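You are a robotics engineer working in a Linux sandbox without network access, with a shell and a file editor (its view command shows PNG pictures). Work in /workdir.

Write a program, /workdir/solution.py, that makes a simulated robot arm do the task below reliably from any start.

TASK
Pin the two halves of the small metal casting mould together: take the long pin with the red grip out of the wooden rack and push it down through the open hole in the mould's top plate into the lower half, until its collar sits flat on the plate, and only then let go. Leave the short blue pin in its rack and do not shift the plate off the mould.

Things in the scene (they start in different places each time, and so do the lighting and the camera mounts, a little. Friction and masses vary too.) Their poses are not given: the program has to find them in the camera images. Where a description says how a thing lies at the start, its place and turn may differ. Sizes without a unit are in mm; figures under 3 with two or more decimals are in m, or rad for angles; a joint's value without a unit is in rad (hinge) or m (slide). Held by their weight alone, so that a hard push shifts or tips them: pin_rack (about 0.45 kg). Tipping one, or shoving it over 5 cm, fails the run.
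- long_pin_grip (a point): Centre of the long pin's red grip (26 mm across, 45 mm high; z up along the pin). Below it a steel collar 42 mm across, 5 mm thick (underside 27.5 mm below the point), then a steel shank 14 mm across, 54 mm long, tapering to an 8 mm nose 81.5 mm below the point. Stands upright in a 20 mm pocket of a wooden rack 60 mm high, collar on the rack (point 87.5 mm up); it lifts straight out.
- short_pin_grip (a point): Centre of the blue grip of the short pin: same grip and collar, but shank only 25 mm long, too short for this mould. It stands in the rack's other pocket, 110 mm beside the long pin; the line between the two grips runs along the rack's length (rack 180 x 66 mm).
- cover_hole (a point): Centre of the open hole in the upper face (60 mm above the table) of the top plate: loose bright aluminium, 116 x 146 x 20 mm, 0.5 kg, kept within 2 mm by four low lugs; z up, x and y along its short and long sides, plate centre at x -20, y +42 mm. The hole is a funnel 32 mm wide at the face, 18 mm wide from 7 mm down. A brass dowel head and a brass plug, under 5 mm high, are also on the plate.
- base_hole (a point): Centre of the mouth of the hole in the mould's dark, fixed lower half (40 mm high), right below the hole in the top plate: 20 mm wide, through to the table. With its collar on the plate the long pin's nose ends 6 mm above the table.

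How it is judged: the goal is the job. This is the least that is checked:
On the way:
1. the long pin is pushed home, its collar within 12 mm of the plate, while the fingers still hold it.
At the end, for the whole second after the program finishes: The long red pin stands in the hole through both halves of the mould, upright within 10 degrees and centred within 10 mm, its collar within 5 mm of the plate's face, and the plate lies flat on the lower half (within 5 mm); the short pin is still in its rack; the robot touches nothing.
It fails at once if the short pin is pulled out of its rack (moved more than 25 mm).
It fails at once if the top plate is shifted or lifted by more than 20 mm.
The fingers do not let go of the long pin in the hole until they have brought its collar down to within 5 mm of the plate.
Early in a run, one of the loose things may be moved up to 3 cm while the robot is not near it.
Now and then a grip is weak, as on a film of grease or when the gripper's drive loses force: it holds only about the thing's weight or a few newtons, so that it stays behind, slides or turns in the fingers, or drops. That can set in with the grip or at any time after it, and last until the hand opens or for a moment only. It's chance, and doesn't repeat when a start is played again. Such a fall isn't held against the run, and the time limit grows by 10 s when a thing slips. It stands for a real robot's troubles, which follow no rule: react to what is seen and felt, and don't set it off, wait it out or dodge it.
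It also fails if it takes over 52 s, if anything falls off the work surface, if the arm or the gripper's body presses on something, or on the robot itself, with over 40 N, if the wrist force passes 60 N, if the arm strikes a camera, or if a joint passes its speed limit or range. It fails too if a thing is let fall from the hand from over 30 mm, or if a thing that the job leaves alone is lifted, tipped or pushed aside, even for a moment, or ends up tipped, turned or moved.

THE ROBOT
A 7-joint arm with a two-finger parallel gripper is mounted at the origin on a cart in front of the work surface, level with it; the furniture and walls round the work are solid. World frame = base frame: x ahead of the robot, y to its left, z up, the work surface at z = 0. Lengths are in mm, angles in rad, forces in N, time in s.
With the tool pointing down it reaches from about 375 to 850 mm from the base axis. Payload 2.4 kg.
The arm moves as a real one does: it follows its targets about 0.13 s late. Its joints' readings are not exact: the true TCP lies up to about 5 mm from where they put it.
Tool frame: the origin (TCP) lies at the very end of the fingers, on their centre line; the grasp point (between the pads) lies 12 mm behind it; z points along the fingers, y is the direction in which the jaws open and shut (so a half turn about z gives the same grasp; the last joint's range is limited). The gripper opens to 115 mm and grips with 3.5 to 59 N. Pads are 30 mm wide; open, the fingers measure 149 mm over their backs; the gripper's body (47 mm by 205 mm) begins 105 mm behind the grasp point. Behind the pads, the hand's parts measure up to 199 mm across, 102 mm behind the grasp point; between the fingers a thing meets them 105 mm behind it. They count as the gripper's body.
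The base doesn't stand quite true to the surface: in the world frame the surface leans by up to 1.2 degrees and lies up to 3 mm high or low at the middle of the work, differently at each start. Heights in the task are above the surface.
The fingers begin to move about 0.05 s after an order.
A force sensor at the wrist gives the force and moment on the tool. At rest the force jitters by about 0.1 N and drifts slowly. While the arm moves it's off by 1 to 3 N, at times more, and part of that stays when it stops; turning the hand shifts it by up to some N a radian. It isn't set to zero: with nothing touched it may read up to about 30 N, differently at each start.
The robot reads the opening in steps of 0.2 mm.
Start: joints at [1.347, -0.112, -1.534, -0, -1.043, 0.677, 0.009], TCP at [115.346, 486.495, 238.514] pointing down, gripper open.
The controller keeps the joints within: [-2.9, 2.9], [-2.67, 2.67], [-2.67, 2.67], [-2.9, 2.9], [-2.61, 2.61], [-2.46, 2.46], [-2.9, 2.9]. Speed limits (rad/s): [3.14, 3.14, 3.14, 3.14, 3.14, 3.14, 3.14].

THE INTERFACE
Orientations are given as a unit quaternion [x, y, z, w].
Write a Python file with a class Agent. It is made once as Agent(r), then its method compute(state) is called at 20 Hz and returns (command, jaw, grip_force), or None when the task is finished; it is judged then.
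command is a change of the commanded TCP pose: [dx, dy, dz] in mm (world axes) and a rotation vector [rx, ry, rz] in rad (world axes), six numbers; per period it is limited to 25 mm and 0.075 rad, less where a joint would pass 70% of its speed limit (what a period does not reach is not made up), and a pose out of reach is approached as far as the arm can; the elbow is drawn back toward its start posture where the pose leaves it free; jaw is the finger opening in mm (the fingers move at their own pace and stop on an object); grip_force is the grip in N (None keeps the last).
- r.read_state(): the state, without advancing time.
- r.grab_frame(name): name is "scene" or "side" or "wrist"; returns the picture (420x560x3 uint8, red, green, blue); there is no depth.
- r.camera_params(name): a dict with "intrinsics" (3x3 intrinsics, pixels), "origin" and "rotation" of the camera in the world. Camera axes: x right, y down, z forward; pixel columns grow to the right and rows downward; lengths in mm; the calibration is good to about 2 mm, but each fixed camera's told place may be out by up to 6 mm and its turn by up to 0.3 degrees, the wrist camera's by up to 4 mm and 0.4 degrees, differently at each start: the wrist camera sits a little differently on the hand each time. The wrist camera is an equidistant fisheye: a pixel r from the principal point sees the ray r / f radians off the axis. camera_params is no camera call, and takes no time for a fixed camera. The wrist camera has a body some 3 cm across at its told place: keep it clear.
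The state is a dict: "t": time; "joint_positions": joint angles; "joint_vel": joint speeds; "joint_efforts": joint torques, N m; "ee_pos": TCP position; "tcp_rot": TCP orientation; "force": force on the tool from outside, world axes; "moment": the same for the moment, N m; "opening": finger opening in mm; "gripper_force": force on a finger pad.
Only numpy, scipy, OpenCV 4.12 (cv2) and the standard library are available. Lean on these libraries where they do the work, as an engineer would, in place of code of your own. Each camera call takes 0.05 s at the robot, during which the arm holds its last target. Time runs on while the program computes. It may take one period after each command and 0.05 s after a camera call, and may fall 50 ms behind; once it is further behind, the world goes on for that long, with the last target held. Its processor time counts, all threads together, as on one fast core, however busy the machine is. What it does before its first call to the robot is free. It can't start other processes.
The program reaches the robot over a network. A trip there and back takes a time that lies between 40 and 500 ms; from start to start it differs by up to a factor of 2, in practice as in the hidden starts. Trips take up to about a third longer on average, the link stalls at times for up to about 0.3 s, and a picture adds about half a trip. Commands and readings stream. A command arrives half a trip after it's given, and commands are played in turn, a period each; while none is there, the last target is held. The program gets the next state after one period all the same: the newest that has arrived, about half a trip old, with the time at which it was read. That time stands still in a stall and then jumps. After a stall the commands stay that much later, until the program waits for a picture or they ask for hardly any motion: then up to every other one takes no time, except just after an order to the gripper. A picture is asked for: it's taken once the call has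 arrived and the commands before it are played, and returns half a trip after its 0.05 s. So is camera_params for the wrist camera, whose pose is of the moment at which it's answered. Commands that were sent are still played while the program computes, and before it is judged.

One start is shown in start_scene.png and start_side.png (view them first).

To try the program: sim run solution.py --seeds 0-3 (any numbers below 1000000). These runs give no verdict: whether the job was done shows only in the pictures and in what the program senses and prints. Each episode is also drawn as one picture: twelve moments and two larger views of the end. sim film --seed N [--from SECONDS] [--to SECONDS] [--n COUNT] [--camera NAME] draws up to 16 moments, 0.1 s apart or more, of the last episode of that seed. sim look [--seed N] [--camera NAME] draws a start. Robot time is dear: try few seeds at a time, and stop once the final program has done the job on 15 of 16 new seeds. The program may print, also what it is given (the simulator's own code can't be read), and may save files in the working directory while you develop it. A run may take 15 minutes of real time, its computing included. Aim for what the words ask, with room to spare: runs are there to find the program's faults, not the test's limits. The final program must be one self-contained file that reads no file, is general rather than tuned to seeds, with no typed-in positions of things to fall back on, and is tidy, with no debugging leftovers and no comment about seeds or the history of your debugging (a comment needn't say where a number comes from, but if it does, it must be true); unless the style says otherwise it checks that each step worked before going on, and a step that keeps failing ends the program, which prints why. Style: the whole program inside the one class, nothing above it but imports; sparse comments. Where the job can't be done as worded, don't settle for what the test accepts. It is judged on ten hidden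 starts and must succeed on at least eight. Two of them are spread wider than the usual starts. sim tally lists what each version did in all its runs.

View /workdir/start_scene.png

View /workdir/start_side.png

```bash
cd /workdir; ls -la; sim --help; sim run --help; sim look --help; sim film --help; nproc; python3 -V
```

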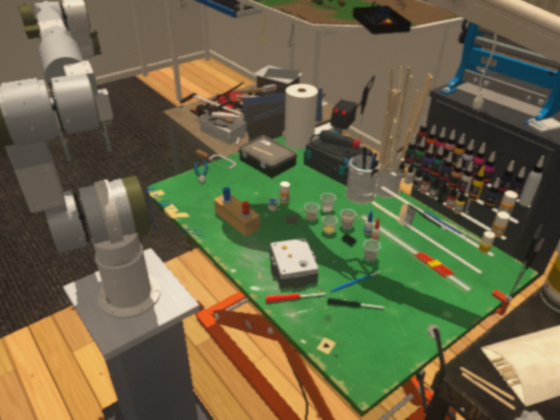

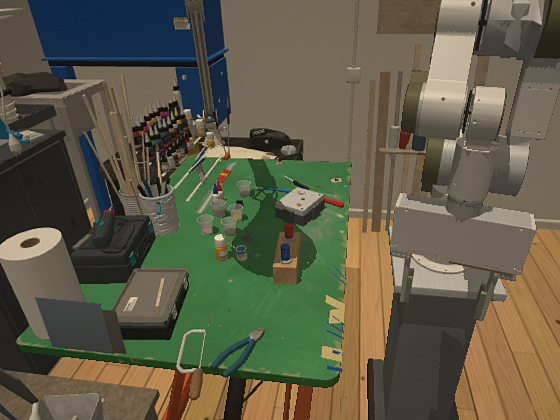

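```text
total 684
drwxr-xr-x  3 agent agent   4096 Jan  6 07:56 .
drwxr-xr-x 23 root  root    4096 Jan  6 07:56 ..
drwxr-xr-x  2 agent agent   4096 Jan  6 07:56 pics
-rw-r--r--  1 agent agent 333925 Jan  1  1970 start_scene.png
-rw-r--r--  1 agent agent 348445 Jan  1  1970 start_side.png
usage: sim [-h] {run,look,film,tally} ...

positional arguments:
  {run,look,film,tally}

options:
  -h, --help            show this help message and exit
usage: sim run [-h] [--seeds SEEDS] [--film] program

positional arguments:
  program

options:
  -h, --help     show this help message and exit
  --seeds SEEDS
  --film
usage: sim look [-h] [--seed SEED] [--camera CAMERA]

options:
  -h, --help       show this help message and exit
  --seed SEED
  --camera CAMERA
usage: sim film [-h] [--seed SEED] [--from START] [--to STOP] [--n N]
                [--camera CAMERA]

options:
  -h, --help       show this help message and exit
  --seed SEED
  --from START
  --to STOP
  --n N
  --camera CAMERA
4
Python 3.13.15
```

```bash
cd /workdir; for s in 0 1 2 3 4 5; do sim look --seed $s; done; sim look --seed 0 --camera wrist; ls pics; sim tally
```

```text
picture: /workdir/pics/look_1.png
picture: /workdir/pics/look_2.png
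picture: /workdir/pics/look_3.png
picture: /workdir/pics/look_4.png
picture: /workdir/pics/look_5.png
picture: /workdir/pics/look_6.png
picture: /workdir/pics/look_7.png
look_1.png
look_2.png
look_3.png
look_4.png
look_5.png
look_6.png
look_7.png
no runs yet
```

```bash
cd /workdir; python3 -c "
import cv2,numpy as np
I=[cv2.imread(f'pics/look_{i}.png') for i in range(1,8)]
print([i.shape for i in I])
cv2.imwrite('m.png',np.vstack([np.hstack(I[:3]),np.hstack(I[3:6])]))"
```

View /workdir/m.png

View /workdir/pics/look_7.png

```text
[(420, 560, 3), (420, 560, 3), (420, 560, 3), (420, 560, 3), (420, 560, 3), (420, 560, 3), (420, 560, 3)]
```

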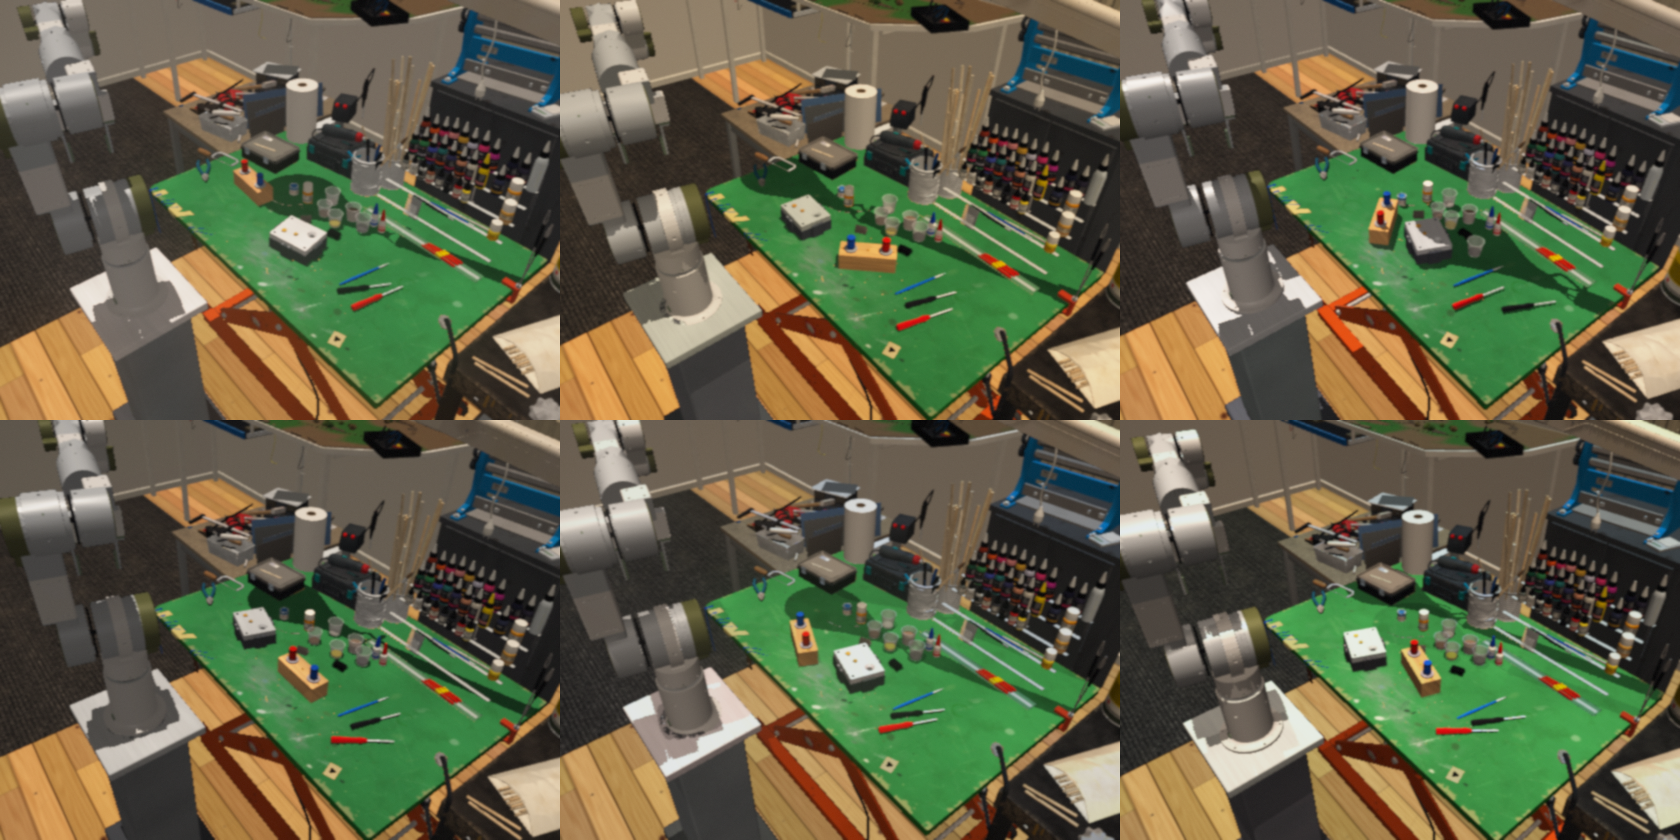

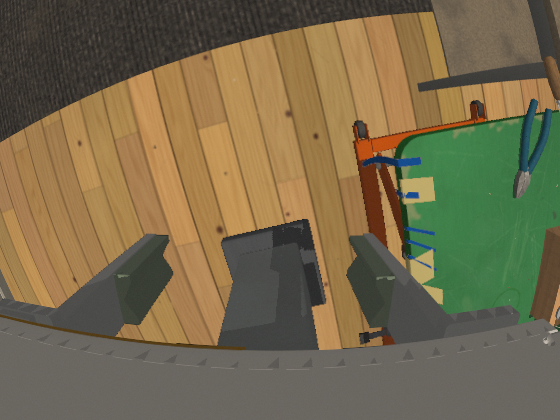

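```bash
cd /workdir; mkdir -p d; cat > probe.py <<'E'
import numpy as np, cv2, time
class Agent:
    def __init__(s,r):
        s.r=r; s.n=0
        np.set_printoptions(precision=3,suppress=True)
        print(r.read_state())
        for c in ['scene','side','wrist']:
            print(c,r.camera_params(c), r.read_state()['t'])
            r.grab_frame(c); print(r.read_state()['t'])
    def compute(s,st):
        s.n+=1
        print(st['t'],st['ee_pos'],st['force'],st['opening'],st['gripper_force'])
        if s.n>30: return None
        return ([5 if s.n<10 else 0,0,0,0,0,0],60,20)
E
sim run probe.py --seeds 0
```

```text
seed 0: ran (3.31 s)
  peaks (forces smoothed over 0.04 s; joint_speed as a share of its limit): {'wrist_N': 1.81, 'joint_speed': 0.06}
  printed:
    {'t': 0.0, 'joint_positions': array([ 1.347, -0.107, -1.544,  0.001, -1.045,  0.677,  0.009]), 'joint_vel': array([-0.005,  0.02 , -0.029,  0.004, -0.01 ,  0.007,  0.   ]), 'joint_efforts': array([  0.01 , -34.317,  38.985,  -1.751,   2.585,   0.159,   0.006]), 'ee_pos': array([113.398, 480.906, 229.946]), 'tcp_rot': array([-0.62 ,  0.784, -0.005, -0.008]), 'force': array([ 2.35 ,  4.243, -7.089]), 'moment': array([ 0.183, -0.023,  0.046]), 'gripper_force': 0.0, 'opening': 115.425}
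    scene {'intrinsics': array([[499.55 ,   0.   , 271.021],
           [  0.   , 499.55 , 216.424],
           [  0.   ,   0.   ,   1.   ]]), 'origin': array([ -308.523, -1096.633,  1107.657]), 'rotation': array([ 0.845, -0.303,  0.131, -0.421])} 0.0
    0.1167
    side {'intrinsics': array([[408.934,   0.   , 287.401],
           [  0.   , 408.934, 213.728],
           [  0.   ,   0.   ,   1.   ]]), 'origin': array([ 285.862, 1071.958,  777.311]), 'rotation': array([-0.067,  0.865, -0.494,  0.046])} 0.1167
    0.25
    wrist {'intrinsics': array([[325.192,   0.   , 279.399],
           [  0.   , 325.192, 210.429],
           [  0.   ,   0.   ,   1.   ]]), 'origin': array([145.883, 553.606, 421.649]), 'rotation': array([ 0.985, -0.115, -0.016,  0.13 ])} 0.3167
    0.45
    0.45 [113.237 480.431 229.294] [ 2.155  3.575 -7.822] 115.425 0.0
    0.5 [113.327 480.793 229.748] [ 2.028  3.953 -7.259] 115.425 0.0
    0.55 [113.358 480.937 229.966] [ 2.05   4.01  -7.521] 115.425 0.0
    0.6 [113.294 480.626 229.565] [ 0.983  4.01  -7.932] 113.4 0.0
    0.65 [114.962 480.2   229.735] [ 0.3    4.603 -8.375] 108.44999999999999 0.0
    0.7 [119.645 481.2   231.607] [ 0.745  3.337 -7.799] 102.825 0.0
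    0.75 [124.941 483.696 234.039] [ 0.361  3.766 -6.266] 96.75 0.0
    0.8 [130.19  484.982 235.698] [ 1.259  4.961 -7.636] 90.675 0.0
    0.85 [135.606 485.257 236.49 ] [ 2.439  3.101 -6.912] 84.6 0.0
    0.9 [140.836 485.429 236.865] [ 1.482  3.578 -7.821] 78.3 0.0
    0.95 [146.054 485.66  237.126] [ 1.561  3.225 -8.136] 72.225 0.0
    1.0 [151.338 485.887 237.394] [ 2.412  4.575 -8.175] 65.925 0.0
    1.05 [156.428 486.004 237.52 ] [ 3.303  4.526 -7.028] 62.099999999999994 0.0
    1.1 [159.121 485.929 237.508] [ 3.255  4.047 -7.722] 60.75 0.0
    1.15 [159.66  485.91  237.625] [ 2.326  4.214 -7.765] 60.3 0.0
    1.2 [160.028 485.994 237.905] [ 2.562  4.569 -7.788] 60.074999999999996 0.0
    1.25 [160.175 486.18  238.19 ] [ 2.229  4.121 -7.474] 60.074999999999996 0.0
    1.3 [160.073 486.399 238.32 ] [ 1.872  4.118 -7.321] 60.074999999999996 0.0
    1.3417 [160.137 486.371 238.299] [ 2.158  4.184 -7.685] 60.074999999999996 0.0
    1.4 [160.192 486.316 238.296] [ 2.302  4.275 -7.563] 60.074999999999996 0.0
    1.45 [160.096 486.387 238.328] [ 2.015  4.051 -7.344] 60.074999999999996 0.0
    1.5 [160.192 486.427 238.385] [ 2.196  4.308 -7.457] 60.074999999999996 0.0
    1.55 [160.212 486.454 238.393] [ 2.305  4.149 -7.337] 60.074999999999996 0.0
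    1.6 [160.14  486.482 238.398] [ 2.072  4.422 -7.49 ] 60.074999999999996 0.0
    1.65 [160.198 486.47  238.411] [ 2.336  4.446 -7.217] 60.074999999999996 0.0
    1.6917 [160.22  486.492 238.425] [ 2.329  4.212 -7.563] 60.074999999999996 0.0
    1.75 [160.18  486.516 238.435] [ 2.469  4.352 -7.588] 60.074999999999996 0.0
    1.8 [160.208 486.507 238.436] [ 2.321  4.295 -7.488] 60.074999999999996 0.0
    1.85 [160.218 486.521 238.443] [ 2.524  4.449 -7.556] 60.074999999999996 0.0
    1.9 [160.185 486.53  238.445] [ 2.398  4.414 -7.462] 60.074999999999996 0.0
    1.95 [160.219 486.533 238.457] [ 2.602  4.323 -7.438] 60.074999999999996 0.0
seed 0 drawn, picture: /workdir/pics/film_1_0.png
1 run
```

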